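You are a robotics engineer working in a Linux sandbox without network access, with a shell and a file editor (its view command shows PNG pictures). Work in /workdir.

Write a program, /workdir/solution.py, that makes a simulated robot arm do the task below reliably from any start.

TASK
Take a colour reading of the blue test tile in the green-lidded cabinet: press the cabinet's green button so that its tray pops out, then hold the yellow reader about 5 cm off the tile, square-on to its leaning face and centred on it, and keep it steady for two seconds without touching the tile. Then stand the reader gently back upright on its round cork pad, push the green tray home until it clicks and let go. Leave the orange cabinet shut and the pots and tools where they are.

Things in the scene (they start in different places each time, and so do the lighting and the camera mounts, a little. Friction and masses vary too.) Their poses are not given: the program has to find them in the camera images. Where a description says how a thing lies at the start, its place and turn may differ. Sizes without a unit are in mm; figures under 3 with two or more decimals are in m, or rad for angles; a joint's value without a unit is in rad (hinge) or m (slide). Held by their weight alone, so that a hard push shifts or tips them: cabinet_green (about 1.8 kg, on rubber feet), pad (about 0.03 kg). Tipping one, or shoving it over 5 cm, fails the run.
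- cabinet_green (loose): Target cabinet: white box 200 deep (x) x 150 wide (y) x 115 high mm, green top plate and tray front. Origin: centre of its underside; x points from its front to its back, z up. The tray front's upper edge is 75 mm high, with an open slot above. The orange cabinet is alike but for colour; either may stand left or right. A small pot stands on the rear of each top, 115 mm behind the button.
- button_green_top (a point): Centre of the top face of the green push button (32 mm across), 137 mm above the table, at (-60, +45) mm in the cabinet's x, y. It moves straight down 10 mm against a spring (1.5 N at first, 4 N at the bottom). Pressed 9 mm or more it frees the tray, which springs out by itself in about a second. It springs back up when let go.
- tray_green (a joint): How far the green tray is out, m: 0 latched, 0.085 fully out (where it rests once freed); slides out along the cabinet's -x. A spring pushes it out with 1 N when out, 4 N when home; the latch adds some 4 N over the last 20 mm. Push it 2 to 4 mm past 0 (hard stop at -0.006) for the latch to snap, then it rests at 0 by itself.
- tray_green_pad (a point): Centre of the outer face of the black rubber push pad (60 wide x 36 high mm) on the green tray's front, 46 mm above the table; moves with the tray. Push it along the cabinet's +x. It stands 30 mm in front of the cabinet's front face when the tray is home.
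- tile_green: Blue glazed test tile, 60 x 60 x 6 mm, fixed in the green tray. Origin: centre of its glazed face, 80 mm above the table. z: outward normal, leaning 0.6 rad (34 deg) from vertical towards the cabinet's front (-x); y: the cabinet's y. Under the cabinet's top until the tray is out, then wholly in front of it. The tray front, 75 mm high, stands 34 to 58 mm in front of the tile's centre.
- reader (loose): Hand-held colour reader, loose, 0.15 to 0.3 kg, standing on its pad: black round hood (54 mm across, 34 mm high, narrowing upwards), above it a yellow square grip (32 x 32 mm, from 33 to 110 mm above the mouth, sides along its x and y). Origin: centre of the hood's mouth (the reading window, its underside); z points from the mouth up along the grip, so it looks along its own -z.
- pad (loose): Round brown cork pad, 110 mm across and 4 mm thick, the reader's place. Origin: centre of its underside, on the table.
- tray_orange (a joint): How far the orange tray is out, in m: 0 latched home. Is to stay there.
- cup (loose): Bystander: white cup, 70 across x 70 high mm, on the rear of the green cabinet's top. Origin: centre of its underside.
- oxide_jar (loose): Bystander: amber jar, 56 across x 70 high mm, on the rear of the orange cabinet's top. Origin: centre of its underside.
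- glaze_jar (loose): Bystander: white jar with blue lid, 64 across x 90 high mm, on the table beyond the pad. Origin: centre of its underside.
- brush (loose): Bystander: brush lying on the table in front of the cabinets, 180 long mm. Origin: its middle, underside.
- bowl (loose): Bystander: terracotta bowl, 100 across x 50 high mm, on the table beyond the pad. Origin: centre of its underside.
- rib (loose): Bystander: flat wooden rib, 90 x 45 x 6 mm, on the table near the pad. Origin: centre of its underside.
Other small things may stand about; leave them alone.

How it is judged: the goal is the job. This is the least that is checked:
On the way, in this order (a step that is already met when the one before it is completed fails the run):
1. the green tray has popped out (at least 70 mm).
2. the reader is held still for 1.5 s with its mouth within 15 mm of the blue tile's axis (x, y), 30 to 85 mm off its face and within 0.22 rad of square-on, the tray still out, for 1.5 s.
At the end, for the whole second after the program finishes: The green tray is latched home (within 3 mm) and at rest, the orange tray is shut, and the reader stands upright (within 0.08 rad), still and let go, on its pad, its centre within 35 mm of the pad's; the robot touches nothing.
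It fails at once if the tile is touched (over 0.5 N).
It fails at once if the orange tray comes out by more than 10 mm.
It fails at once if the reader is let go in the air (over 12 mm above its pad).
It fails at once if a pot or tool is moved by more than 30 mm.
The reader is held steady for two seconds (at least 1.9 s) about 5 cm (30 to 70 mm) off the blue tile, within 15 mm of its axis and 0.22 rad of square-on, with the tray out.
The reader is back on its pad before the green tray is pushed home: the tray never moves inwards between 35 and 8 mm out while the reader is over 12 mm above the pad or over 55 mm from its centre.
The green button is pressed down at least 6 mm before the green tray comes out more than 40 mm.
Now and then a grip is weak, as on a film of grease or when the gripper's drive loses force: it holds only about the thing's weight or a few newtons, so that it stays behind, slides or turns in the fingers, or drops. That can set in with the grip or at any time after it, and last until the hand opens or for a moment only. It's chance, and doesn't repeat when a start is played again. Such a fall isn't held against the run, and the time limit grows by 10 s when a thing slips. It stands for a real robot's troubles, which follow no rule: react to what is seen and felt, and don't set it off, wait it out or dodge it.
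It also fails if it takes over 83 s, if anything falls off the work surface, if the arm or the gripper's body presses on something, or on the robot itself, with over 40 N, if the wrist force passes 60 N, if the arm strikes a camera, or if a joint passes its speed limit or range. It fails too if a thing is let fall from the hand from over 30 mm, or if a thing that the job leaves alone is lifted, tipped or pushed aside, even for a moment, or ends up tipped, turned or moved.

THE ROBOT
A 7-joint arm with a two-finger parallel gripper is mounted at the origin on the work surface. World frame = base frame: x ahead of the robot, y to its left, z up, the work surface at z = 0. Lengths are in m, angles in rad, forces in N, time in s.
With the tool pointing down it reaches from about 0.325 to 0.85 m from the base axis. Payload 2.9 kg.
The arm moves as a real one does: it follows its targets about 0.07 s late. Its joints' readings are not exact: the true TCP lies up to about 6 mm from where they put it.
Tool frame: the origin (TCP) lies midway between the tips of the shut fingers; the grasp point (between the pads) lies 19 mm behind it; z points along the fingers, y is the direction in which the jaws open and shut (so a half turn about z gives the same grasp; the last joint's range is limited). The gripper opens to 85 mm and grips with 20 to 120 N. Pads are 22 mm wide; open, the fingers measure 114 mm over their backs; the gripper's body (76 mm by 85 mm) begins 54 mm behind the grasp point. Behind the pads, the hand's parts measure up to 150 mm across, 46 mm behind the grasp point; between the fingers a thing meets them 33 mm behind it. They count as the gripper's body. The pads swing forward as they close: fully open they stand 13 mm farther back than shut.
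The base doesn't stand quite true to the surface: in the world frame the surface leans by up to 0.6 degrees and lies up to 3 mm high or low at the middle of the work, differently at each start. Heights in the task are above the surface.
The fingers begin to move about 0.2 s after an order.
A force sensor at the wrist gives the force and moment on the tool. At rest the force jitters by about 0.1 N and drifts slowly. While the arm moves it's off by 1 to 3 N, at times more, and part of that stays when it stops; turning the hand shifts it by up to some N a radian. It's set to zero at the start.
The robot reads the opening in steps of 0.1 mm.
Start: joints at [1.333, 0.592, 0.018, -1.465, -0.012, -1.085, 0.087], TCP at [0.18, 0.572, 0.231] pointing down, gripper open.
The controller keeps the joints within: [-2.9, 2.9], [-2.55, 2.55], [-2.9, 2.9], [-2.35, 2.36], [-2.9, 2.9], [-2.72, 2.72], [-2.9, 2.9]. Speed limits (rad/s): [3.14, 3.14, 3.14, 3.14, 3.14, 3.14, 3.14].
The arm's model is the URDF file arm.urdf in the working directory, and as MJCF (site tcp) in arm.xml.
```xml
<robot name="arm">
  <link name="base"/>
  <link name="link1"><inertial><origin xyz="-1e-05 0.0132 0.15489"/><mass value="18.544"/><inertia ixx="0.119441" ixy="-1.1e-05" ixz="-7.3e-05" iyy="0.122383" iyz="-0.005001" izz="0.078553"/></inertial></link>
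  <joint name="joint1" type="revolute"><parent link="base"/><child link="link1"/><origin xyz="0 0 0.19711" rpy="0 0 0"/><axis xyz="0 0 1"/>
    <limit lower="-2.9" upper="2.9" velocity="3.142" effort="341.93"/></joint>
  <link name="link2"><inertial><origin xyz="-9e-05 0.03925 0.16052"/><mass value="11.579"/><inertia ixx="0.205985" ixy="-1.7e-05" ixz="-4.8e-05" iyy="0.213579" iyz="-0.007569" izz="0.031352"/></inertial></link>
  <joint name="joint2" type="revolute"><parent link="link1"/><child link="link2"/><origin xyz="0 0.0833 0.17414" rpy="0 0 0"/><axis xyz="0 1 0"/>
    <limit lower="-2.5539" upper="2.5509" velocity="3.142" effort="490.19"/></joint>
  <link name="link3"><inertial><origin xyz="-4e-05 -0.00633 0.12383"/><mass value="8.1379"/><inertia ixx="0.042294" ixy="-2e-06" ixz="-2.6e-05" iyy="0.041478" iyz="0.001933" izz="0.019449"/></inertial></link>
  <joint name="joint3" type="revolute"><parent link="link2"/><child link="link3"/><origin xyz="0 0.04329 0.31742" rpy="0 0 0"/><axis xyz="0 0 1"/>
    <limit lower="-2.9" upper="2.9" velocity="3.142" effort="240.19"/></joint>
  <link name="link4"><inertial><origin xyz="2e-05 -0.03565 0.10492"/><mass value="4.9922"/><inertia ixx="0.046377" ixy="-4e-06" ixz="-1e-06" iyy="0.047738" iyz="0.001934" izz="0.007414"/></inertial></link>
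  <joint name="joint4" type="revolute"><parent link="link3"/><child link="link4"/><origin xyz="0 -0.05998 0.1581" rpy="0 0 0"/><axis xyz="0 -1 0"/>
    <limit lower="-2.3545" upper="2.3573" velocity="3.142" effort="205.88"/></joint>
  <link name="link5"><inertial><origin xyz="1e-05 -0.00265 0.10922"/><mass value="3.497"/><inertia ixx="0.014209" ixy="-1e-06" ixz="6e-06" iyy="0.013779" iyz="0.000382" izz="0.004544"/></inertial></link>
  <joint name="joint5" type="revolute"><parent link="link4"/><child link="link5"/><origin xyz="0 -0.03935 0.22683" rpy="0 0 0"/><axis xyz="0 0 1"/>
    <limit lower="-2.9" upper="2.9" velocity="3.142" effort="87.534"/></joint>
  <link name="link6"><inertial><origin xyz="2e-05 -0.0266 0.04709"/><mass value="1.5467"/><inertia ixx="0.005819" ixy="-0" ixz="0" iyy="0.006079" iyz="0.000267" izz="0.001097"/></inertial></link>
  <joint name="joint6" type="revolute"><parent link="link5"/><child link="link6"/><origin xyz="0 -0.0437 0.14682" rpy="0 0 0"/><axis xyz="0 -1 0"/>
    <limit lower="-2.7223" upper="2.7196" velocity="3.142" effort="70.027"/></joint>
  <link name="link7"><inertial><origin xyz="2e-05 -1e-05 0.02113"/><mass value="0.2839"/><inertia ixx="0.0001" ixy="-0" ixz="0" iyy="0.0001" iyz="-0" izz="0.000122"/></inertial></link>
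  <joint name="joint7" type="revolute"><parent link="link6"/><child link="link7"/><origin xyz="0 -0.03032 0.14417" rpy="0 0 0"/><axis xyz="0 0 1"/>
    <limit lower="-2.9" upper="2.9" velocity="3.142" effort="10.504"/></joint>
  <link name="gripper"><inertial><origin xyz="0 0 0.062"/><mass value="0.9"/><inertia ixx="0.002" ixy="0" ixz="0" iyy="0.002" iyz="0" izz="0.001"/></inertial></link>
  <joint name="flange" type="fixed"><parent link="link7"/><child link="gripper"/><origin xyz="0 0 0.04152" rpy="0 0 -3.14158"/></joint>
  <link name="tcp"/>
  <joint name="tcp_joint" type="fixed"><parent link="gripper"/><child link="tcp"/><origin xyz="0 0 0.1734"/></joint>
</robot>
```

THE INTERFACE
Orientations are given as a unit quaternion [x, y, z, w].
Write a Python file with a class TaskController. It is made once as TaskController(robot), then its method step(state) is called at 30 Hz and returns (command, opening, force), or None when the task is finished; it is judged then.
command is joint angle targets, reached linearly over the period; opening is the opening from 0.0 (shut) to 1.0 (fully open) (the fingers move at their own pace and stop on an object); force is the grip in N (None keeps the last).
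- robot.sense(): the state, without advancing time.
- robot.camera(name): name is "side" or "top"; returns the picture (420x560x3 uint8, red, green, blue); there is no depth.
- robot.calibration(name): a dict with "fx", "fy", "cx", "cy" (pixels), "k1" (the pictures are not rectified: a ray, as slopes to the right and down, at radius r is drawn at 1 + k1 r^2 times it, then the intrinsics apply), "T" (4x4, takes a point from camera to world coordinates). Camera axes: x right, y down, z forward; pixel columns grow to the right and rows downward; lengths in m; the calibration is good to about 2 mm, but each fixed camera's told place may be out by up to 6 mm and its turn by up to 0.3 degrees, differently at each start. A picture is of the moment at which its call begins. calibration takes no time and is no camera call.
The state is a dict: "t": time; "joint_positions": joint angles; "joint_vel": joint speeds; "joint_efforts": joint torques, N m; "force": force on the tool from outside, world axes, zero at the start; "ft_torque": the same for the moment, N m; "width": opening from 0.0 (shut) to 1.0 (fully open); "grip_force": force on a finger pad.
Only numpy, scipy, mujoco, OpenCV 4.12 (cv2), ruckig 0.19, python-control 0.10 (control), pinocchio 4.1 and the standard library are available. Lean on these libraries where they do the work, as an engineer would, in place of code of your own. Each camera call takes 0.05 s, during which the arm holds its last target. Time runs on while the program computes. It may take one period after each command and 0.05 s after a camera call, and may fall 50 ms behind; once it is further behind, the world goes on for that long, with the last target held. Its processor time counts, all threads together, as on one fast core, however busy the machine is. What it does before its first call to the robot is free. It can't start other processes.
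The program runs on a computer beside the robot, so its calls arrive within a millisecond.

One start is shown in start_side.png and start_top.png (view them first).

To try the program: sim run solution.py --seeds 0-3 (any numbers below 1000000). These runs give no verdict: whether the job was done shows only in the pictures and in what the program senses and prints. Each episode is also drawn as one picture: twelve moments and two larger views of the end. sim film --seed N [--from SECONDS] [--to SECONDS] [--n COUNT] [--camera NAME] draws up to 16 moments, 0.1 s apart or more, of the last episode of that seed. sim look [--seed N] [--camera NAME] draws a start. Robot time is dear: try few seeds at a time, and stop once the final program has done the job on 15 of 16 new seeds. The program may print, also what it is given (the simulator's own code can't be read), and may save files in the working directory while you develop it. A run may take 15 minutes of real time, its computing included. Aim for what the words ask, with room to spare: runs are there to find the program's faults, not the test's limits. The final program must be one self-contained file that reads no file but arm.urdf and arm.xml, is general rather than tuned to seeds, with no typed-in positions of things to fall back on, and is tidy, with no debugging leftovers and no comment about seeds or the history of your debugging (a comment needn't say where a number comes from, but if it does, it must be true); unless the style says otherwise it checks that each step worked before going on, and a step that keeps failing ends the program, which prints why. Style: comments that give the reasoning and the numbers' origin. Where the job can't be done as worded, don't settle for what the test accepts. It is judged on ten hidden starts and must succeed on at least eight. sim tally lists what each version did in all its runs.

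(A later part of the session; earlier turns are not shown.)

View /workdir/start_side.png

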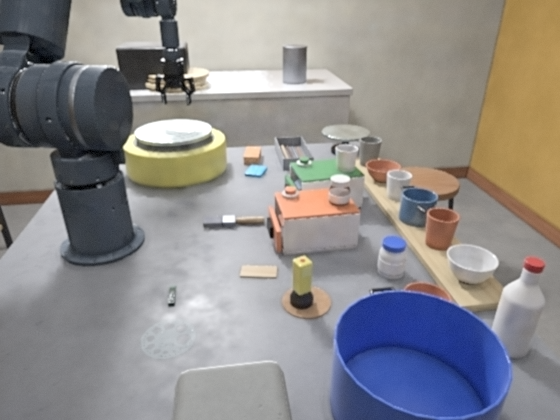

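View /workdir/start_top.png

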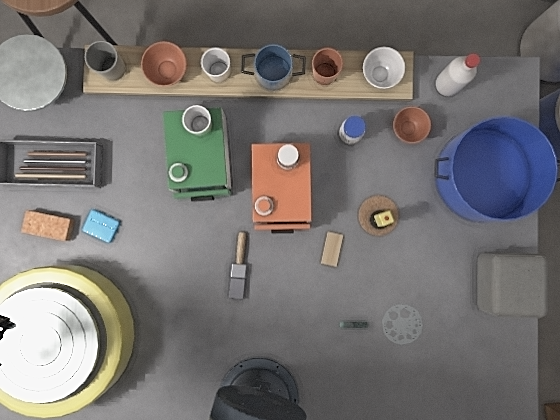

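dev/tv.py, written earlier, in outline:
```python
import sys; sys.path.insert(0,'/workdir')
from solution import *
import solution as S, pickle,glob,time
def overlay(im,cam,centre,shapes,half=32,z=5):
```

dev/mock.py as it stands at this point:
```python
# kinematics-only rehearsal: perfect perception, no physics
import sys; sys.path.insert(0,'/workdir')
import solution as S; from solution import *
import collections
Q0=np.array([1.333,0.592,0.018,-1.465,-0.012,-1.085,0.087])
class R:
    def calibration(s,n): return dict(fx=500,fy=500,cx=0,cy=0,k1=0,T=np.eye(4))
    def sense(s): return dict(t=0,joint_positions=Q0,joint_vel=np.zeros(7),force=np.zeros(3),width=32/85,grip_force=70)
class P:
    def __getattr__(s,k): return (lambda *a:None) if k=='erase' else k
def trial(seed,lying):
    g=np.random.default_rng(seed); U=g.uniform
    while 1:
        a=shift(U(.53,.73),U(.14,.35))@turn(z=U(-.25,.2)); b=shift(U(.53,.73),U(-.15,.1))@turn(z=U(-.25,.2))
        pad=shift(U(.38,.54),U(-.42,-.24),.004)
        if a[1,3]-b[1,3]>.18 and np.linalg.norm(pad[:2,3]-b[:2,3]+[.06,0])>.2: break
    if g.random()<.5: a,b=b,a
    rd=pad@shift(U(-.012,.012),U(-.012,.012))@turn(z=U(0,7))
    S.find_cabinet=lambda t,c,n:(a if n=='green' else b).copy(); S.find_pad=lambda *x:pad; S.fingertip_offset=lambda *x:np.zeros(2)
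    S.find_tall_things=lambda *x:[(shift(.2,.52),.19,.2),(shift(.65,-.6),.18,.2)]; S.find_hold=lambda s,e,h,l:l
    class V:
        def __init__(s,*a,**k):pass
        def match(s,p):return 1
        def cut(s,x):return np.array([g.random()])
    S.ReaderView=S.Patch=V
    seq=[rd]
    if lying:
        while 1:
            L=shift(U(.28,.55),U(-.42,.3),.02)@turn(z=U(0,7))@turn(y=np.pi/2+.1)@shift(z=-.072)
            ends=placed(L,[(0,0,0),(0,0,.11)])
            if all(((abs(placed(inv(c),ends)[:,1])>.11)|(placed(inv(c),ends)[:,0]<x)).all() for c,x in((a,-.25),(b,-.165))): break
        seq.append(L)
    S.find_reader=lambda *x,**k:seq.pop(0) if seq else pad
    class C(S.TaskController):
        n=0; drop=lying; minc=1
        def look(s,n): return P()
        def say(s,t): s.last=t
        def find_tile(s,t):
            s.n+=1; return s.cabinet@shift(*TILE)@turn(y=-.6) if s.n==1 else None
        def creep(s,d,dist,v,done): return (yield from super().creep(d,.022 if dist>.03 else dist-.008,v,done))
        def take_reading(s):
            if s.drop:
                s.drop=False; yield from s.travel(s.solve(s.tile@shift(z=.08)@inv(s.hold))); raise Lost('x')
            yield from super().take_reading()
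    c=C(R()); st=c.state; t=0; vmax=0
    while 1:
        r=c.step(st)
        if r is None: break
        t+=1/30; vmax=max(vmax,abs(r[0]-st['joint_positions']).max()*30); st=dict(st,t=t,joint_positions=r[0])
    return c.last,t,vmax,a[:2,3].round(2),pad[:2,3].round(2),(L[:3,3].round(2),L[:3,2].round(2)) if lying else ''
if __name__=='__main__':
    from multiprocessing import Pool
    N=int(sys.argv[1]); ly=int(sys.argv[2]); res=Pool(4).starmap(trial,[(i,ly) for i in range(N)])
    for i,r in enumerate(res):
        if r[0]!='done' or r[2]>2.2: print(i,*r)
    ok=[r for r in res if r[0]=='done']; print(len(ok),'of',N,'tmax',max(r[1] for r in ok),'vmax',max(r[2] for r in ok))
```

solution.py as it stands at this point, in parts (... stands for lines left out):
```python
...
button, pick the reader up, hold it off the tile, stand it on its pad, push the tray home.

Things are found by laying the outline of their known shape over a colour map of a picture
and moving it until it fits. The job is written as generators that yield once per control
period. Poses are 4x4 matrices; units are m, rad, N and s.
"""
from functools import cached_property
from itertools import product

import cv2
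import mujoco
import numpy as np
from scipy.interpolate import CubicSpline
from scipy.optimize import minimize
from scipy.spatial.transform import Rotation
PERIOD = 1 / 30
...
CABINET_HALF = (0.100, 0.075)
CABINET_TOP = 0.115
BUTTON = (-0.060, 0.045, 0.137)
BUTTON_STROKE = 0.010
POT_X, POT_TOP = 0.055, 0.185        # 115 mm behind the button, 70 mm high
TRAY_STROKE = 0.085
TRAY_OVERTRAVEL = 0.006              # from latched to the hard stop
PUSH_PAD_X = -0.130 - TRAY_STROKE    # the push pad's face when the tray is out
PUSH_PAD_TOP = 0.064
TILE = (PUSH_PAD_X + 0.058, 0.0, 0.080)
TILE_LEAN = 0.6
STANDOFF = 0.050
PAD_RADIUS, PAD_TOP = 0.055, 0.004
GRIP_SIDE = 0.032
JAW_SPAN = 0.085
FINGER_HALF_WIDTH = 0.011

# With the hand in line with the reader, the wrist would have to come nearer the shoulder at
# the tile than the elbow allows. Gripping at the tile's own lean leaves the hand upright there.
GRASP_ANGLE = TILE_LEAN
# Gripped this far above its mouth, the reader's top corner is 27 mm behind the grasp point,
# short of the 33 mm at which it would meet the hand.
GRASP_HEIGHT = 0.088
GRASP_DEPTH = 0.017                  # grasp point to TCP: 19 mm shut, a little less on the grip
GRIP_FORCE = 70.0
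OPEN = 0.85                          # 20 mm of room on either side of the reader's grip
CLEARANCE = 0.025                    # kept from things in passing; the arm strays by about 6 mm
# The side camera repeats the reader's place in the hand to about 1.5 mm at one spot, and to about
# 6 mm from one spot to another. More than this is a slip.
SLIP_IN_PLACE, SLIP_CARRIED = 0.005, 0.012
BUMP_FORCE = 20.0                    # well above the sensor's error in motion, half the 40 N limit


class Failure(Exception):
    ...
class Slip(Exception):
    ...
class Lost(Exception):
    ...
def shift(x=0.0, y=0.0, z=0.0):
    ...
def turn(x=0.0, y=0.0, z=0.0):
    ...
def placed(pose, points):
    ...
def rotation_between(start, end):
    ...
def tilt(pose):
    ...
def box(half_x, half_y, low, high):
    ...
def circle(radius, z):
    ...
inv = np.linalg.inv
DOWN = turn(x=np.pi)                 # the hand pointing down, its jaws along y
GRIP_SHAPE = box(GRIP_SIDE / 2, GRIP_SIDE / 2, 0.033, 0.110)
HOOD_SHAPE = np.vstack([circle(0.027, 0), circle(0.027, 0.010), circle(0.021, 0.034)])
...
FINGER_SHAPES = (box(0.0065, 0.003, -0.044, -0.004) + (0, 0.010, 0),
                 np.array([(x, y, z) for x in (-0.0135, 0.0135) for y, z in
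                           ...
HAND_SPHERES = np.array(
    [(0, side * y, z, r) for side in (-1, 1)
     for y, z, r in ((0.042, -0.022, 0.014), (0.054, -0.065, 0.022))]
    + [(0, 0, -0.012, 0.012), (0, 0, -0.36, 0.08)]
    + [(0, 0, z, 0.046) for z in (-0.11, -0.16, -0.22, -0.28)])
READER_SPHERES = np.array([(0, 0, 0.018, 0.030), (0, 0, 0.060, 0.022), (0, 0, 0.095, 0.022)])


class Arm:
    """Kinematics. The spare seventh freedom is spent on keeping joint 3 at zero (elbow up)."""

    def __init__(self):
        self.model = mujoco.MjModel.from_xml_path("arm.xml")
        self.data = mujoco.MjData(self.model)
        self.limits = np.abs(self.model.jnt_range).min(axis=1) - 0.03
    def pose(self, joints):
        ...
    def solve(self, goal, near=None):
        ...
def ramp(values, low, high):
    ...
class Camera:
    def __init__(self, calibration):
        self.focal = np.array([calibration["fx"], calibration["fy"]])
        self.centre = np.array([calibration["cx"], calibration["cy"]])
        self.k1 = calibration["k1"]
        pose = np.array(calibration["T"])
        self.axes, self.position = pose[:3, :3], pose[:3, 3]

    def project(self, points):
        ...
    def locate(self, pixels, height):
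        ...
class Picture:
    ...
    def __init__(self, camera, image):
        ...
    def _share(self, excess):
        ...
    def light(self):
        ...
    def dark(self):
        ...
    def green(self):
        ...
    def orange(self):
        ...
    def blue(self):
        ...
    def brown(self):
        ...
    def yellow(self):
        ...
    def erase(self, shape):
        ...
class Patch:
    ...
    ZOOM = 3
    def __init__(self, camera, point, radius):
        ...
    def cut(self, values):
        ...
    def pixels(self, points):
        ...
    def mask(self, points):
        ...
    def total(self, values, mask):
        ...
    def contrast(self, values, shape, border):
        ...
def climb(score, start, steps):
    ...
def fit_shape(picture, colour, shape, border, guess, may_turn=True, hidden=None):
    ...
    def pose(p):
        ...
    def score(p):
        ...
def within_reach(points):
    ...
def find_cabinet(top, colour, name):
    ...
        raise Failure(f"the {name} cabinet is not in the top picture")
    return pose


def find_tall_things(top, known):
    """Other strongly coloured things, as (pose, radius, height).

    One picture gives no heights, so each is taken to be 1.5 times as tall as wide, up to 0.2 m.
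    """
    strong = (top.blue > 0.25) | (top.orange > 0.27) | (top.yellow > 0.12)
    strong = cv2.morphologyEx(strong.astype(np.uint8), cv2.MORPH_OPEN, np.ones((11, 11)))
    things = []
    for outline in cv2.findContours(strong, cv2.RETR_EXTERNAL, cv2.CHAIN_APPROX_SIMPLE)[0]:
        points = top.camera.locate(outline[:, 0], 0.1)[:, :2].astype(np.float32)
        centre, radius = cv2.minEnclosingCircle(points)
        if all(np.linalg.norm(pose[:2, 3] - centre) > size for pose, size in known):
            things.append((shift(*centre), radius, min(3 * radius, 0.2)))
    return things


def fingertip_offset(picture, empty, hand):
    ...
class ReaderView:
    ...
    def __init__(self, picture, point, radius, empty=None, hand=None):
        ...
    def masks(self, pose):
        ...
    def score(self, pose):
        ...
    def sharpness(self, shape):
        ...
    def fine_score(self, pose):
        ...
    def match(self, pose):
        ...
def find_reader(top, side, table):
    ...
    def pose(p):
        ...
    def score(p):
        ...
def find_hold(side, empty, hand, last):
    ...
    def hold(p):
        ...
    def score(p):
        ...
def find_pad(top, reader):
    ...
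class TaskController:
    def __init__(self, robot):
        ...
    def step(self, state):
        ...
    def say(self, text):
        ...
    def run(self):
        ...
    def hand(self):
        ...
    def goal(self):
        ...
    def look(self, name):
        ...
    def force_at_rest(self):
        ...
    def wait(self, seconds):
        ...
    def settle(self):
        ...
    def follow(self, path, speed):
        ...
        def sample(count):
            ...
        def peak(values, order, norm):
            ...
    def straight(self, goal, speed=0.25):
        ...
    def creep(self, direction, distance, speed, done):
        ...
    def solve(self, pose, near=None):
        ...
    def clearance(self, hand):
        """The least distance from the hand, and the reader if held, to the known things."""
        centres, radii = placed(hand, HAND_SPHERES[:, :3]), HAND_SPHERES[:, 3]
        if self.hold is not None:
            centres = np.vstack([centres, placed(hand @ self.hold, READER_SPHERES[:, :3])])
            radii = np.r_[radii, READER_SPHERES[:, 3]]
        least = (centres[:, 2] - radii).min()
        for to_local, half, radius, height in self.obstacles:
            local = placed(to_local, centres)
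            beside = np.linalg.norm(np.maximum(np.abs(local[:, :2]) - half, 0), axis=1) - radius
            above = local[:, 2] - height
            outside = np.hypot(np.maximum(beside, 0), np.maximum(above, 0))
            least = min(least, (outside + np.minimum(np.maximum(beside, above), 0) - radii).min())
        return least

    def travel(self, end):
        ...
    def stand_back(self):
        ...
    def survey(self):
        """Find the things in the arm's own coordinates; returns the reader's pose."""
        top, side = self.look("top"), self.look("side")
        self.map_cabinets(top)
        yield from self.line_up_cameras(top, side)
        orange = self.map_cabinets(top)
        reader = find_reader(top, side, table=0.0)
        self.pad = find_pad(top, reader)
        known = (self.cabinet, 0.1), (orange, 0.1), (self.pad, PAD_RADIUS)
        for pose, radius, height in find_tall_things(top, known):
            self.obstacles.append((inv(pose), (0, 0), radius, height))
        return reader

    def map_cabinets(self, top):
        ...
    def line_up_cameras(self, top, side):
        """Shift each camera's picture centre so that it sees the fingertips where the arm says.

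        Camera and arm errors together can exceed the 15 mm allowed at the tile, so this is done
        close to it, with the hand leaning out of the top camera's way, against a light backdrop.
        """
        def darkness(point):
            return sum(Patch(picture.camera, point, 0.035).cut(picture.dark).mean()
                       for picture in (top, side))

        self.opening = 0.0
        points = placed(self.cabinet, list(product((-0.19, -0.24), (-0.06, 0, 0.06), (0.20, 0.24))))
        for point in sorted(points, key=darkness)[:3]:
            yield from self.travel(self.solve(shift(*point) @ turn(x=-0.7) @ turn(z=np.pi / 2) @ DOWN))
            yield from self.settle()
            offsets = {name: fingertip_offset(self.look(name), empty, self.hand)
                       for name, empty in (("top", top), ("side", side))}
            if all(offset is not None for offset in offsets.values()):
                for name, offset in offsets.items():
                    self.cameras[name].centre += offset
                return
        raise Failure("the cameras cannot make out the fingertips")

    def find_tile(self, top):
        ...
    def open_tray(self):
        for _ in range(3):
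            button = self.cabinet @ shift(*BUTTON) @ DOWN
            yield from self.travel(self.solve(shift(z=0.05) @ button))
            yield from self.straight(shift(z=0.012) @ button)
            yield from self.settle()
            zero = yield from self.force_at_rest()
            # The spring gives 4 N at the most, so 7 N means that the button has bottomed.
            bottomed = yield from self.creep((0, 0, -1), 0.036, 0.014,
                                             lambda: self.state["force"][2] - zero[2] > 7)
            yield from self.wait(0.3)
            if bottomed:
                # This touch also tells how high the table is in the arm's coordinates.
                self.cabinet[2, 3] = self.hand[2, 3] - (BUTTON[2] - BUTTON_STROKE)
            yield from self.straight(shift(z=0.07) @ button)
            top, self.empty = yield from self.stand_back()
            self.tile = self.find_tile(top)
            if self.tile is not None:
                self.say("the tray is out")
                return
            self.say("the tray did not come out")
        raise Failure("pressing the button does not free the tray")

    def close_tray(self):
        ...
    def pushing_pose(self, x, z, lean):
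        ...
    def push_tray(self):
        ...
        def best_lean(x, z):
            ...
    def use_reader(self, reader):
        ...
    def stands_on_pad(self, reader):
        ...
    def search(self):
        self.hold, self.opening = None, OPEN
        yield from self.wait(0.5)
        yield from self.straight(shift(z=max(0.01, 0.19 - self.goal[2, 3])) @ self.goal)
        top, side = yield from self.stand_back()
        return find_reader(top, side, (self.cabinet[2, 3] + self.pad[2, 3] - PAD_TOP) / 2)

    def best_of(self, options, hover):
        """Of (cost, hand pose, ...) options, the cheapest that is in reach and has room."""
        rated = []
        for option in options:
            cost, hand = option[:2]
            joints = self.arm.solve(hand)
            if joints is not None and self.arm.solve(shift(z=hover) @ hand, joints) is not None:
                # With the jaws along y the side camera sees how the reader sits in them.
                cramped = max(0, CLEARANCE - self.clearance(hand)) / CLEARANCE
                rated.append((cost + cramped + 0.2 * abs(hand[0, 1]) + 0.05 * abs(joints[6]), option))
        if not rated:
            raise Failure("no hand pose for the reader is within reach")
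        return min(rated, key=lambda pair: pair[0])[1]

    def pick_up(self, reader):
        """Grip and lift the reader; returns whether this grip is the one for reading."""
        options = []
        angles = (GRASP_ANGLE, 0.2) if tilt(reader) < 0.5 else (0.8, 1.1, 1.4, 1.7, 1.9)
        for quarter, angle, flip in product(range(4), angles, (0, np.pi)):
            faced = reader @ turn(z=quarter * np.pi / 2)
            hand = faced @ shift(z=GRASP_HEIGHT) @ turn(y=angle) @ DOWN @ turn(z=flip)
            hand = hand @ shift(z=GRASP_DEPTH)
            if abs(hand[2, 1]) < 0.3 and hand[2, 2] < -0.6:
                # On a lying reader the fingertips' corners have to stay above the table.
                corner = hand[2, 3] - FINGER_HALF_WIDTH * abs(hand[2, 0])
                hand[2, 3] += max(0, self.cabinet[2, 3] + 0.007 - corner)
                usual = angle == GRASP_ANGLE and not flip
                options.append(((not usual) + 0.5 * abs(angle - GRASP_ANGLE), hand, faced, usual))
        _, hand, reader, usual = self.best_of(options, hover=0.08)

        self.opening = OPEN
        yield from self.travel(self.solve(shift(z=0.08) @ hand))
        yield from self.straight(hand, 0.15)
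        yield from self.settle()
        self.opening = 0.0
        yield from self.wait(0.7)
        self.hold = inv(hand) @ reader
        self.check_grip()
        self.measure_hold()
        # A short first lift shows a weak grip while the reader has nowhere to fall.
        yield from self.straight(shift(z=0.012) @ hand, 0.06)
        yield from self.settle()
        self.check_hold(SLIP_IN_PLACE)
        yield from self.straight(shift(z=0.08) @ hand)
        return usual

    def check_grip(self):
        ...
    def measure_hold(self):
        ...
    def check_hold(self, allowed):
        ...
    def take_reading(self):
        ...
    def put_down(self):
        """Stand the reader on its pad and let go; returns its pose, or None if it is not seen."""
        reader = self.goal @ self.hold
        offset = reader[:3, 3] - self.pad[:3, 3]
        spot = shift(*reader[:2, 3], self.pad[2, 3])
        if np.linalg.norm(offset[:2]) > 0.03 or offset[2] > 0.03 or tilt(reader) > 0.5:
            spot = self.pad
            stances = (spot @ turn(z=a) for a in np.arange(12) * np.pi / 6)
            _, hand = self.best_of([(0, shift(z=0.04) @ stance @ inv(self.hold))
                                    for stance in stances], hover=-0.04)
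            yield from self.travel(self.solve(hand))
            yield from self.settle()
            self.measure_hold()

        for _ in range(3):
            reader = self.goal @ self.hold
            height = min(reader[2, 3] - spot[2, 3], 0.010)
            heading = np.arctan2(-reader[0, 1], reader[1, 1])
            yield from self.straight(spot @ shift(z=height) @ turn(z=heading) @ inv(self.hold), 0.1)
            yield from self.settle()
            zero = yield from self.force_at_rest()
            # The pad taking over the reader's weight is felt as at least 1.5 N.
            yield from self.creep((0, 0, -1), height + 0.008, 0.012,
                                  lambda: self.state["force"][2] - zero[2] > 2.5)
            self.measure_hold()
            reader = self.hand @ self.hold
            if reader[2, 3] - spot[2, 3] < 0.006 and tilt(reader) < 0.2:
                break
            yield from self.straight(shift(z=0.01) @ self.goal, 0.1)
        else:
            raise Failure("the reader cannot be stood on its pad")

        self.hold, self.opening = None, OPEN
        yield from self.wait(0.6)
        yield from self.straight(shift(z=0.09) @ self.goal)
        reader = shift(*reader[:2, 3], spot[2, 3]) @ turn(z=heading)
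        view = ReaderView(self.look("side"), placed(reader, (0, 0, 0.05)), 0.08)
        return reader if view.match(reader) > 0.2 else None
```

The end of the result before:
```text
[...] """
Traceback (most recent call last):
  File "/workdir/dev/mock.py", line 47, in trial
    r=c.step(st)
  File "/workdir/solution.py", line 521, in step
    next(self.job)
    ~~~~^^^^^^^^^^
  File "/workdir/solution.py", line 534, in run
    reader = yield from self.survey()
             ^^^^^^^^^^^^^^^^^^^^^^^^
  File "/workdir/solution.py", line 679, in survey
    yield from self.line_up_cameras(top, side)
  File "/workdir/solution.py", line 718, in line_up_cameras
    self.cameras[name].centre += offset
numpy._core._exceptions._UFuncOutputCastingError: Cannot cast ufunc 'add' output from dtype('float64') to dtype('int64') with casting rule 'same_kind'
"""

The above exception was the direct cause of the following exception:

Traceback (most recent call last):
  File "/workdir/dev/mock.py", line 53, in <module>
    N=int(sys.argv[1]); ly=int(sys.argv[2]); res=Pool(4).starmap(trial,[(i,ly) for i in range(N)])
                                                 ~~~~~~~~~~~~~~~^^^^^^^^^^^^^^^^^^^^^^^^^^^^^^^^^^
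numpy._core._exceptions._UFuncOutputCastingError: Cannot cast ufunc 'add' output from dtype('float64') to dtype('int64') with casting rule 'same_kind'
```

```bash
cd /workdir; sed -i 's/np.array(\[calibration\["cx"\], calibration\["cy"\]\])/np.array([calibration["cx"], calibration["cy"]], float)/' solution.py; OMP_NUM_THREADS=1 python3 dev/mock.py 300 0; OMP_NUM_THREADS=1 python3 dev/mock.py 120 1
```

```text
2 giving up: the arm cannot reach [ 0.309 -0.019  0.2  ] 0 0 [0.55 0.  ] [ 0.41 -0.41] 
15 giving up: the arm cannot reach [0.291 0.039 0.202] 12.599999999999966 1.7946987316022767 [ 0.54 -0.01] [ 0.5  -0.36] 
38 giving up: the arm cannot reach [ 0.308 -0.038  0.2  ] 0 0 [0.54 0.03] [ 0.44 -0.33] 
52 giving up: the arm cannot reach [ 0.356 -0.106  0.2  ] 0 0 [ 0.53 -0.01] [ 0.44 -0.42] 
67 giving up: the arm cannot reach [ 0.303 -0.037  0.2  ] 0 0 [0.53 0.05] [ 0.53 -0.29] 
76 giving up: the arm cannot reach [ 0.303 -0.039  0.24 ] 0 0 [ 0.54 -0.07] [ 0.43 -0.42] 
79 giving up: the arm cannot reach [ 0.339 -0.15   0.2  ] 0 0 [ 0.54 -0.13] [ 0.46 -0.35] 
89 giving up: the arm cannot reach [0.288 0.007 0.2  ] 0 0 [ 0.53 -0.01] [ 0.5 -0.3] 
112 giving up: the arm cannot reach [ 0.292 -0.184  0.2  ] 0 0 [ 0.53 -0.13] [ 0.51 -0.37] 
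141 giving up: the arm cannot reach [0.508 0.454 0.24 ] 0 0 [0.68 0.35] [ 0.44 -0.37] 
144 giving up: the arm cannot reach [ 0.35  -0.094  0.2  ] 0 0 [ 0.55 -0.08] [ 0.53 -0.27] 
164 giving up: the arm cannot reach [ 0.326 -0.15   0.2  ] 0 0 [ 0.56 -0.11] [ 0.47 -0.41] 
175 giving up: the arm cannot reach [ 0.294 -0.156  0.2  ] 0 0 [ 0.54 -0.12] [ 0.51 -0.38] 
183 giving up: the arm cannot reach [ 0.312 -0.037  0.24 ] 0 0 [0.55 0.04] [ 0.52 -0.35] 
237 giving up: the arm cannot reach [ 0.338 -0.172  0.2  ] 0 0 [ 0.53 -0.14] [ 0.43 -0.42] 
245 giving up: the arm cannot reach [ 0.311 -0.082  0.24 ] 0 0 [ 0.55 -0.03] [ 0.52 -0.37] 
249 giving up: the arm cannot reach [0.289 0.026 0.202] 11.266666666666637 1.5985318440378888 [0.54 0.07] [ 0.38 -0.36] 
267 giving up: the arm cannot reach [ 0.284 -0.04   0.202] 11.39999999999997 1.7081439723911207 [ 0.53 -0.02] [ 0.47 -0.25] 
270 giving up: the arm cannot reach [ 0.347 -0.075  0.2  ] 0 0 [ 0.58 -0.12] [ 0.5  -0.37] 
275 giving up: the arm cannot reach [ 0.306 -0.014  0.2  ] 0 0 [0.54 0.07] [ 0.45 -0.37] 
277 giving up: the arm cannot reach [ 0.298 -0.062  0.2  ] 0 0 [ 0.54 -0.  ] [ 0.4  -0.39] 
279 of 300 tmax 48.26666666666649 vmax 1.8041559006920305
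2 giving up: the arm cannot reach [ 0.297 -0.02   0.202] 12.799999999999965 1.7917413187249571 [0.55 0.  ] [ 0.41 -0.41] (array([ 0.44, -0.33,  0.03]), array([-0.75,  0.66, -0.1 ]))
15 giving up: the arm cannot reach [0.291 0.039 0.202] 12.633333333333299 1.7946987316022767 [ 0.54 -0.01] [ 0.5  -0.36] (array([0.36, 0.25, 0.03]), array([ 0.99,  0.13, -0.1 ]))
19 giving up: the arm cannot reach [ 0.298 -0.03   0.2  ] 0 0 [ 0.54 -0.07] [ 0.5  -0.32] (array([0.38, 0.13, 0.03]), array([-0.99, -0.08, -0.1 ]))
24 giving up: the arm cannot reach [ 0.528 -0.409  0.145] 42.33333333333349 1.8004462959929102 [0.6  0.23] [ 0.52 -0.4 ] (array([ 0.48, -0.35,  0.03]), array([ 0.78, -0.61, -0.1 ]))
38 giving up: the arm cannot reach [0.293 0.021 0.202] 11.266666666666637 1.6915635142781638 [0.54 0.03] [ 0.44 -0.33] (array([ 0.37, -0.27,  0.03]), array([-0.58, -0.81, -0.1 ]))
52 giving up: the arm cannot reach [ 0.356 -0.106  0.2  ] 0 0 [ 0.53 -0.01] [ 0.44 -0.42] (array([ 0.25, -0.4 ,  0.03]), array([ 0.82,  0.56, -0.1 ]))
67 giving up: the arm cannot reach [0.283 0.021 0.202] 11.466666666666637 1.7944538146222282 [0.53 0.05] [ 0.53 -0.29] (array([ 0.51, -0.27,  0.03]), array([-0.53,  0.84, -0.1 ]))
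76 giving up: the arm cannot reach [ 0.291 -0.037  0.202] 12.199999999999967 1.7824730603525516 [ 0.54 -0.07] [ 0.43 -0.42] (array([ 0.41, -0.24,  0.03]), array([ 0.18, -0.98, -0.1 ]))
89 giving up: the arm cannot reach [ 0.297 -0.052  0.24 ] 0 0 [ 0.53 -0.01] [ 0.5 -0.3] (array([ 0.45, -0.25,  0.03]), array([ 0.98,  0.15, -0.1 ]))
90 giving up: the arm cannot reach [ 0.503 -0.266  0.154] 27.366666666667186 1.705668301460725 [0.61 0.02] [ 0.49 -0.27] (array([0.29, 0.15, 0.03]), array([ 0.9 ,  0.42, -0.1 ]))
98 giving up: the arm cannot reach [ 0.349 -0.106  0.24 ] 0 0 [ 0.59 -0.13] [ 0.42 -0.41] (array([0.58, 0.11, 0.03]), array([-0.68, -0.73, -0.1 ]))
100 giving up: no hand pose for the reader is within reach 17.76666666666671 1.6324428981710606 [ 0.61 -0.05] [ 0.48 -0.41] (array([0.36, 0.  , 0.03]), array([-0.77, -0.63, -0.1 ]))
112 giving up: the arm cannot reach [ 0.295 -0.064  0.2  ] 0 0 [ 0.53 -0.13] [ 0.51 -0.37] (array([0.48, 0.11, 0.03]), array([ 0.82,  0.57, -0.1 ]))
107 of 120 tmax 71.63333333333183 vmax 1.8050585127012677
```

```bash
cd /workdir; python3 - <<'E'
import sys; sys.path.insert(0,'dev')
from tv import *
D=pickle.load(open('dev/r_40752.pkl','rb')); a,b=D['shots'][0]['im'],D['shots'][1]['im']; ct,cs=D['cams']['top'],D['cams']['side']
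a=a[...,::-1].copy(); b=b[...,::-1].copy()
for to,half,r,h in D['obst'][7:]:
    print(inv(to)[:2,3].round(3),round(r,3),round(h,3))
    for z in(0,h):
        for im,c in((a,ct),(b,cs)): cv2.polylines(im,[c.project(placed(inv(to),circle(r,z))).round().astype('i4')],True,(255,0,255))
cv2.imwrite('dev/z.png',cv2.resize(np.hstack([a,b]),None,fx=1.7,fy=1.7))
for h in(.1,.15,.2,.25):
    p=ct.locate([[448,172],[545,172],[496,123],[496,222]],h); print(h,p.mean(0).round(3),np.linalg.norm(p[0]-p[1])/2,cs.project(p).round())
E
```

View /workdir/dev/z.png

```text
[0.019 0.628] 0.032 0.096
[0.272 0.66 ] 0.019 0.057
[0.169 0.511] 0.187 0.2
[ 0.701 -0.152] 0.019 0.056
[ 0.69  -0.393] 0.044 0.131
[ 0.731 -0.25 ] 0.028 0.084
[ 0.642 -0.61 ] 0.18 0.2
[ 0.886 -0.166] 0.036 0.109
[ 0.883 -0.026] 0.045 0.136
[0.877 0.258] 0.055 0.166
0.1 [ 0.639 -0.598  0.1  ] 0.12302497600760429 [[390. 309.]
 [454. 428.]
 [492. 352.]
 [339. 366.]]
0.15 [ 0.631 -0.578  0.15 ] 0.11863163723283758 [[386. 283.]
 [446. 389.]
 [484. 322.]
 [335. 334.]]
0.2 [ 0.622 -0.559  0.2  ] 0.11423829845807086 [[382. 256.]
 [438. 349.]
 [477. 290.]
 [332. 301.]]
0.25 [ 0.614 -0.539  0.25 ] 0.10984495968330421 [[378. 229.]
 [431. 309.]
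 [469. 258.]
 [328. 268.]]
```

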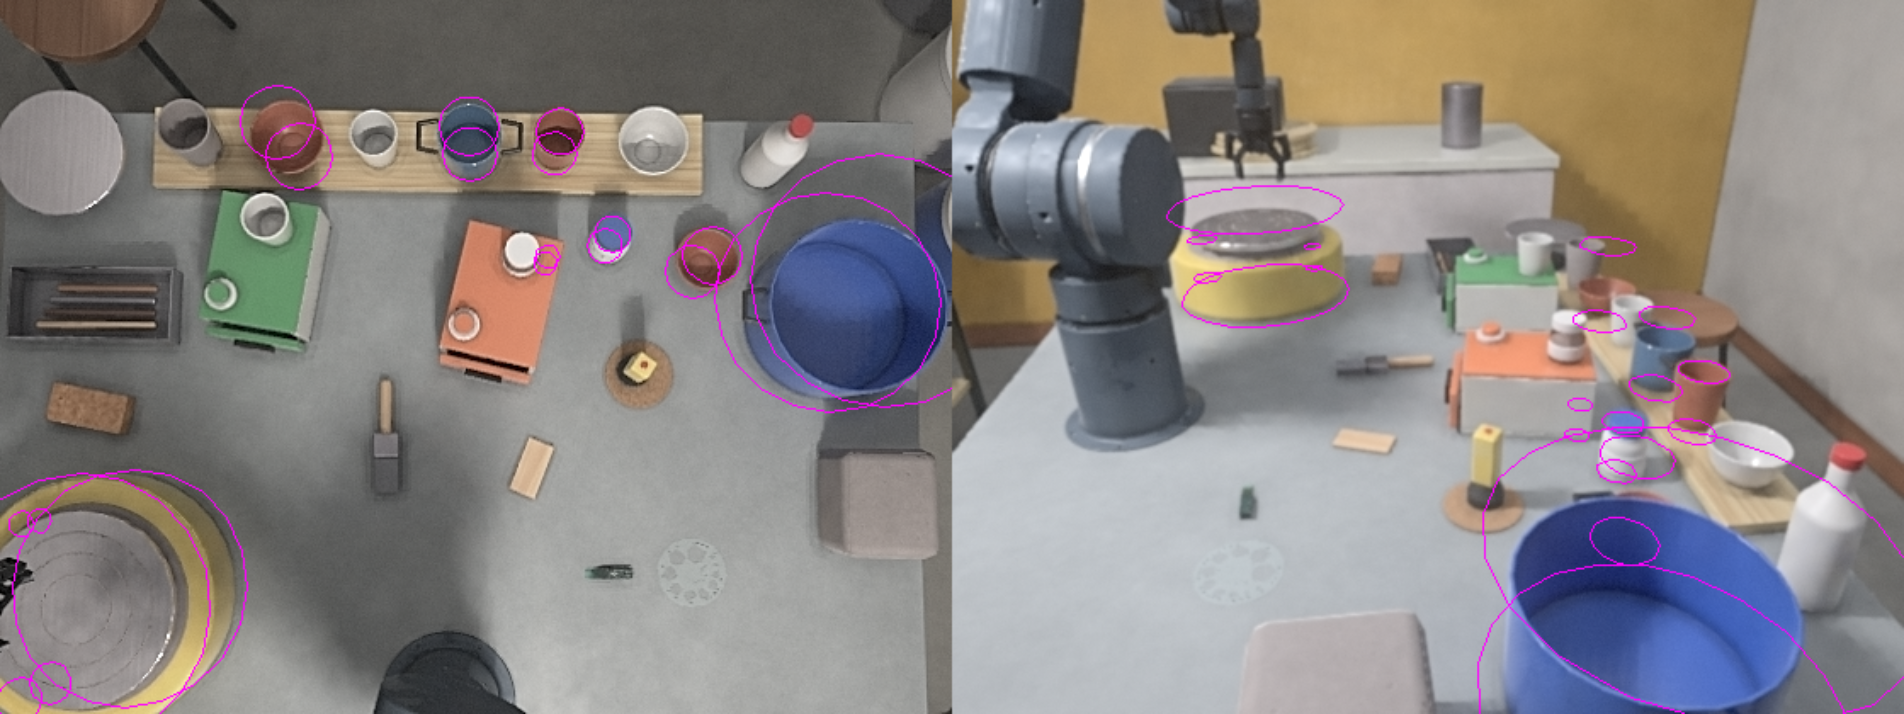

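```bash
cd /workdir; python3 - <<'E'
s=open('/workdir/solution.py').read()
def rep(a,b):
    global s
    assert s.count(a)==1,a
    s=s.replace(a,b)
rep('''is taken to be 1.5 times as tall as wide, up to 0.2 m.
''','''is taken to be 1.5 times as tall as wide, up to 0.16 m;
    the tallest near the work, the bucket and the wheel, measure about 0.13 m.
''')
rep('''        points = top.camera.locate(outline[:, 0], 0.1)[:, :2].astype(np.float32)
        centre, radius = cv2.minEnclosingCircle(points)
        if all(np.linalg.norm(pose[:2, 3] - centre) > size for pose, size in known):
            things.append((shift(*centre), radius, min(3 * radius, 0.2)))
''','''        # The largest circle within the outline is not misled by a neighbour that merges with it.
        filled = cv2.fillConvexPoly(np.zeros_like(strong), cv2.convexHull(outline), 1)
        _, pixels, _, pixel = cv2.minMaxLoc(cv2.distanceTransform(filled, cv2.DIST_L2, 3))
        centre, edge = top.camera.locate([pixel, np.add(pixel, (pixels, 0))], 0.1)[:, :2]
        radius = np.linalg.norm(edge - centre) + 0.005
        if all(np.linalg.norm(pose[:2, 3] - centre) > size for pose, size in known):
            things.append((shift(*centre), radius, min(3 * radius, 0.16)))
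''')
rep("known = (self.cabinet, 0.1), (orange, 0.1)","known = (self.cabinet, 0.125), (orange, 0.125)")
a=s.index('        points = placed(self.cabinet, list(product'); b=s.index('            yield from self.settle()\n            offsets')
s=s[:a]+'''        leaning = turn(x=-0.7) @ turn(z=np.pi / 2) @ DOWN
        points = placed(self.cabinet, list(product((-0.15, -0.21), (-0.07, 0, 0.07, 0.14), (0.20, 0.24))))
        spots = (self.arm.solve(shift(*point) @ leaning) for point in sorted(points, key=darkness))
        for joints in islice((joints for joints in spots if joints is not None), 3):
            yield from self.travel(joints)
'''+s[b:]
rep("from itertools import product","from itertools import islice, product")
rep('''# With the hand in line with the reader, the wrist would have to come nearer the shoulder at
# the tile than the elbow allows. Gripping at the tile's own lean leaves the hand upright there.
GRASP_ANGLE = TILE_LEAN
''','')
rep('''class Arm:''','''def grasp(angle):
    """The hand's pose in the reader's frame, leaning by the angle from the reader's axis."""
    return shift(z=GRASP_HEIGHT) @ turn(y=angle) @ DOWN @ shift(z=GRASP_DEPTH)


class Arm:''')
a=s.index('    def best_of'); b=s.index('        self.opening = OPEN\n        yield from self.travel(self.solve(shift(z=0.08)')
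s=s[:a]+'''    def best_of(self, options):
        """Of (cost, hand pose, ...) options, the cheapest that is in reach and has room."""
        rated = []
        for option in options:
            cost, hand = option[:2]
            room = self.clearance(hand)
            low = self.arm.solve(hand) if room > -0.015 else None
            high = None if low is None else self.arm.solve(shift(z=HOVER + 0.02) @ hand, low)
            if high is not None:
                cost += max(0, 1 - room / CLEARANCE)
                # Joints near their limits or straight leave no freedom for later corrections.
                spare = min((self.arm.limits - np.abs([low, high])).min(), -max(*low[3::2], *high[3::2]))
                cost += 2 * max(0, 0.4 - spare) + 0.05 * abs(low[6])
                # With the jaws along y the side camera sees how the reader sits in them.
                rated.append((cost + 0.2 * abs(hand[0, 1]), option))
        if not rated:
            raise Failure("no hand pose for the reader is within reach")
        return min(rated, key=lambda pair: pair[0])[1]

    def reading_angle(self):
        """The angle at which to grip the reader for the reading.

        In line with the reader, the wrist would come nearer the shoulder at the tile than the elbow
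        allows. The tile's own lean leaves the hand upright there; a near cabinet takes more.
        """
        for angle in TILE_LEAN + np.arange(5) * 0.1:
            # 0.12 rad is spare for how the reader comes to sit in the fingers.
            hands = (self.tile @ shift(z=STANDOFF + back) @ grasp(angle - 0.12) for back in (0, 0.04))
            if all(self.arm.solve(hand) is not None for hand in hands):
                return angle
        raise Failure("the tile is out of reach")

    def pick_up(self, reader):
        """Grip and lift the reader; returns whether this grip is the one for reading."""
        wanted = self.reading_angle()
        # A lying reader is gripped from its top end, at most square-on, so that it can be stood up.
        angles = (wanted, 0.2) if tilt(reader) < 0.5 else (0.8, 1.1, 1.3, 1.5)
        options = []
        for quarter, angle, flip in product(range(4), angles, (0, np.pi)):
            faced = reader @ turn(z=quarter * np.pi / 2)
            hand = faced @ grasp(angle) @ turn(z=flip)
            if abs(hand[2, 1]) < 0.3 and hand[2, 2] < -0.5:
                # The fingertips' corners have to stay above the table.
                corner = hand[2, 3] - FINGER_HALF_WIDTH * abs(hand[2, 0])
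                hand[2, 3] += max(0, self.cabinet[2, 3] + 0.007 - corner)
                usual = angle == wanted and not flip
                options.append(((not usual) + 0.5 * abs(angle - wanted), hand, faced, usual))
        _, hand, reader, usual = self.best_of(options)

'''+s[b:]
rep("self.travel(self.solve(shift(z=0.08) @ hand))","self.travel(self.solve(shift(z=HOVER) @ hand))")
rep("self.straight(shift(z=0.08) @ hand)","self.straight(shift(z=HOVER) @ hand)")
rep("self.straight(shift(z=0.09) @ self.goal)","self.straight(shift(z=HOVER) @ self.goal)")
rep('''CLEARANCE = 0.025''','''HOVER = 0.08                         # this far above a grasp, the fingers are clear of the reader
CLEARANCE = 0.025''')
rep('''            stances = (spot @ turn(z=a) for a in np.arange(12) * np.pi / 6)
            _, hand = self.best_of([(0, shift(z=0.04) @ stance @ inv(self.hold))
                                    for stance in stances], hover=-0.04)
            yield from self.travel(self.solve(hand))
''','''            _, hand = self.best_of((0, spot @ turn(z=a) @ inv(self.hold))
                                   for a in np.arange(18) * np.pi / 9)
            yield from self.travel(self.solve(shift(z=0.03) @ hand))
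''')
rep('''        centres, radii = placed(hand, HAND_SPHERES[:, :3]), HAND_SPHERES[:, 3]
        if self.hold is not None:''','''        centres, radii = placed(hand, HAND_SPHERES[:, :3]), HAND_SPHERES[:, 3]
        least = (centres[:, 2] - radii)[radii > 0.02].min()     # the fingers may near the table
        if self.hold is not None:''')
rep('''        least = (centres[:, 2] - radii).min()
''','')
open('/workdir/solution.py','w').write(s)
E
sed -i 's/(shift(.2,.52),.19,.2),(shift(.65,-.6),.18,.2)/(shift(.2,.52),.17,.16),(shift(.64,-.59),.135,.16)/' dev/mock.py
OMP_NUM_THREADS=1 python3 dev/mock.py 300 0; OMP_NUM_THREADS=1 python3 dev/mock.py 200 1
```

```text
300 of 300 tmax 36.10000000000051 vmax 1.804779820502317
2 giving up: no hand pose for the reader is within reach 15.599999999999955 1.6263795026194938 [0.55 0.  ] [ 0.41 -0.41] (array([ 0.44, -0.33,  0.03]), array([-0.75,  0.66, -0.1 ]))
6 giving up: no hand pose for the reader is within reach 17.96666666666672 1.6030870329856117 [ 0.7  -0.12] [ 0.47 -0.36] (array([ 0.47, -0.22,  0.03]), array([ 0.99, -0.02, -0.1 ]))
12 giving up: no hand pose for the reader is within reach 16.599999999999984 1.7811149327444187 [0.58 0.34] [ 0.49 -0.4 ] (array([ 0.38, -0.25,  0.03]), array([-0.97,  0.22, -0.1 ]))
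18 giving up: no hand pose for the reader is within reach 15.03333333333329 1.6072084809270049 [0.55 0.09] [ 0.48 -0.32] (array([0.29, 0.18, 0.03]), array([-0.  , -0.99, -0.1 ]))
19 giving up: no hand pose for the reader is within reach 16.799999999999994 1.6780700006516818 [ 0.54 -0.07] [ 0.5  -0.32] (array([0.38, 0.13, 0.03]), array([-0.99, -0.08, -0.1 ]))
23 giving up: no hand pose for the reader is within reach 16.333333333333304 1.799007927277343 [0.67 0.27] [ 0.41 -0.38] (array([ 0.33, -0.15,  0.03]), array([-0.51,  0.85, -0.1 ]))
27 giving up: no hand pose for the reader is within reach 16.199999999999964 1.7665488754032066 [0.59 0.34] [ 0.43 -0.36] (array([0.38, 0.21, 0.03]), array([ 0.97,  0.2 , -0.1 ]))
28 giving up: no hand pose for the reader is within reach 17.133333333333344 1.7937656695539645 [0.69 0.05] [ 0.53 -0.36] (array([ 0.32, -0.24,  0.03]), array([ 0.02,  0.99, -0.1 ]))
39 giving up: no hand pose for the reader is within reach 16.666666666666654 1.7909113201416589 [0.63 0.25] [ 0.4  -0.38] (array([ 0.34, -0.33,  0.03]), array([ 0. ,  1. , -0.1]))
63 giving up: no hand pose for the reader is within reach 17.066666666666674 1.6258220439935134 [ 0.63 -0.1 ] [ 0.44 -0.37] (array([ 0.38, -0.2 ,  0.03]), array([-0.7 ,  0.71, -0.1 ]))
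67 giving up: no hand pose for the reader is within reach 15.199999999999957 1.5651823848529711 [0.53 0.05] [ 0.53 -0.29] (array([ 0.51, -0.27,  0.03]), array([-0.53,  0.84, -0.1 ]))
70 giving up: no hand pose for the reader is within reach 16.733333333333324 1.7965198212921845 [0.61 0.29] [ 0.41 -0.42] (array([ 0.33, -0.46,  0.03]), array([-0.07,  0.99, -0.1 ]))
73 giving up: no hand pose for the reader is within reach 16.333333333333304 1.7911920444546894 [0.63 0.2 ] [ 0.52 -0.39] (array([0.37, 0.08, 0.03]), array([-0.64,  0.76, -0.1 ]))
84 giving up: no hand pose for the reader is within reach 18.10000000000006 1.5964322051592594 [ 0.71 -0.09] [ 0.48 -0.37] (array([ 0.45, -0.24,  0.03]), array([-0.79,  0.61, -0.1 ]))
95 giving up: no hand pose for the reader is within reach 15.899999999999954 1.7930320153034907 [0.64 0.33] [ 0.41 -0.28] (array([0.42, 0.09, 0.03]), array([-0.82,  0.56, -0.1 ]))
99 giving up: no hand pose for the reader is within reach 16.63333333333332 1.582014935631289 [0.72 0.  ] [ 0.43 -0.32] (array([ 0.39, -0.21,  0.03]), array([-0.31,  0.94, -0.1 ]))
100 giving up: no hand pose for the reader is within reach 16.599999999999984 1.6002954262815265 [ 0.61 -0.05] [ 0.48 -0.41] (array([0.36, 0.  , 0.03]), array([-0.77, -0.63, -0.1 ]))
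105 giving up: no hand pose for the reader is within reach 16.666666666666654 1.7700530180262009 [0.66 0.35] [ 0.52 -0.32] (array([ 0.38, -0.28,  0.03]), array([-0.65,  0.76, -0.1 ]))
110 giving up: no hand pose for the reader is within reach 17.266666666666683 1.75947191695722 [ 0.63 -0.09] [ 0.39 -0.29] (array([0.37, 0.06, 0.03]), array([-0.95, -0.28, -0.1 ]))
113 giving up: no hand pose for the reader is within reach 16.29999999999997 1.7556461580407767 [ 0.65 -0.04] [ 0.46 -0.39] (array([ 0.38, -0.38,  0.03]), array([-0.37,  0.92, -0.1 ]))
127 giving up: no hand pose for the reader is within reach 17.10000000000001 1.77164392469084 [ 0.71 -0.07] [ 0.53 -0.27] (array([ 0.44, -0.01,  0.03]), array([-0.98,  0.19, -0.1 ]))
141 giving up: no hand pose for the reader is within reach 16.49999999999998 1.7768900789480193 [0.68 0.35] [ 0.44 -0.37] (array([0.33, 0.23, 0.03]), array([-0.41, -0.91, -0.1 ]))
142 giving up: no hand pose for the reader is within reach 16.266666666666634 1.793959733635525 [0.6  0.24] [ 0.5  -0.37] (array([0.29, 0.22, 0.03]), array([ 0.47,  0.88, -0.1 ]))
148 giving up: no hand pose for the reader is within reach 15.766666666666621 1.6924550561126974 [0.66 0.26] [ 0.52 -0.38] (array([ 0.62, -0.22,  0.03]), array([-0.93,  0.36, -0.1 ]))
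151 giving up: no hand pose for the reader is within reach 16.199999999999964 1.5992644505730302 [ 0.67 -0.03] [ 0.38 -0.26] (array([0.33, 0.24, 0.03]), array([-0.59,  0.8 , -0.1 ]))
153 giving up: no hand pose for the reader is within reach 15.999999999999954 1.78507647071912 [0.72 0.25] [ 0.44 -0.32] (array([0.36, 0.15, 0.03]), array([-0.88,  0.47, -0.1 ]))
162 giving up: no hand pose for the reader is within reach 15.96666666666662 1.6869915174235977 [0.54 0.19] [ 0.42 -0.38] (array([0.26, 0.27, 0.03]), array([ 0.95,  0.31, -0.1 ]))
164 giving up: no hand pose for the reader is within reach 18.400000000000073 1.7901557950170623 [ 0.56 -0.11] [ 0.47 -0.41] (array([0.29, 0.27, 0.03]), array([-0.1 , -0.99, -0.1 ]))
169 giving up: no hand pose for the reader is within reach 15.33333333333329 1.7674453215385795 [0.63 0.3 ] [ 0.51 -0.29] (array([ 0.45, -0.19,  0.03]), array([-0.47,  0.88, -0.1 ]))
170 giving up: no hand pose for the reader is within reach 16.09999999999996 1.7427016394965391 [0.69 0.34] [ 0.38 -0.41] (array([ 0.37, -0.17,  0.03]), array([-0.99, -0.03, -0.1 ]))
175 giving up: no hand pose for the reader is within reach 16.29999999999997 1.6700522218816383 [ 0.54 -0.12] [ 0.51 -0.38] (array([ 0.38, -0.24,  0.03]), array([ 0.99, -0.12, -0.1 ]))
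178 giving up: no hand pose for the reader is within reach 17.266666666666683 1.5976365133523462 [ 0.68 -0.08] [ 0.51 -0.29] (array([0.41, 0.24, 0.03]), array([-0.95,  0.28, -0.1 ]))
184 giving up: no hand pose for the reader is within reach 16.56666666666665 1.761323990523374 [0.67 0.05] [ 0.44 -0.35] (array([ 0.31, -0.34,  0.03]), array([-0.44,  0.89, -0.1 ]))
187 giving up: no hand pose for the reader is within reach 17.10000000000001 1.641752338821757 [ 0.68 -0.04] [ 0.44 -0.29] (array([0.35, 0.01, 0.03]), array([-0.93,  0.35, -0.1 ]))
193 giving up: no hand pose for the reader is within reach 15.466666666666622 1.6310114001897205 [0.63 0.19] [ 0.46 -0.33] (array([ 0.38, -0.04,  0.03]), array([-0.89,  0.44, -0.1 ]))
194 giving up: no hand pose for the reader is within reach 16.733333333333324 1.7975772680325817 [0.7  0.32] [ 0.43 -0.36] (array([ 0.4 , -0.03,  0.03]), array([-0.46,  0.88, -0.1 ]))
164 of 200 tmax 60.06666666666582 vmax 1.8050585127012677
```

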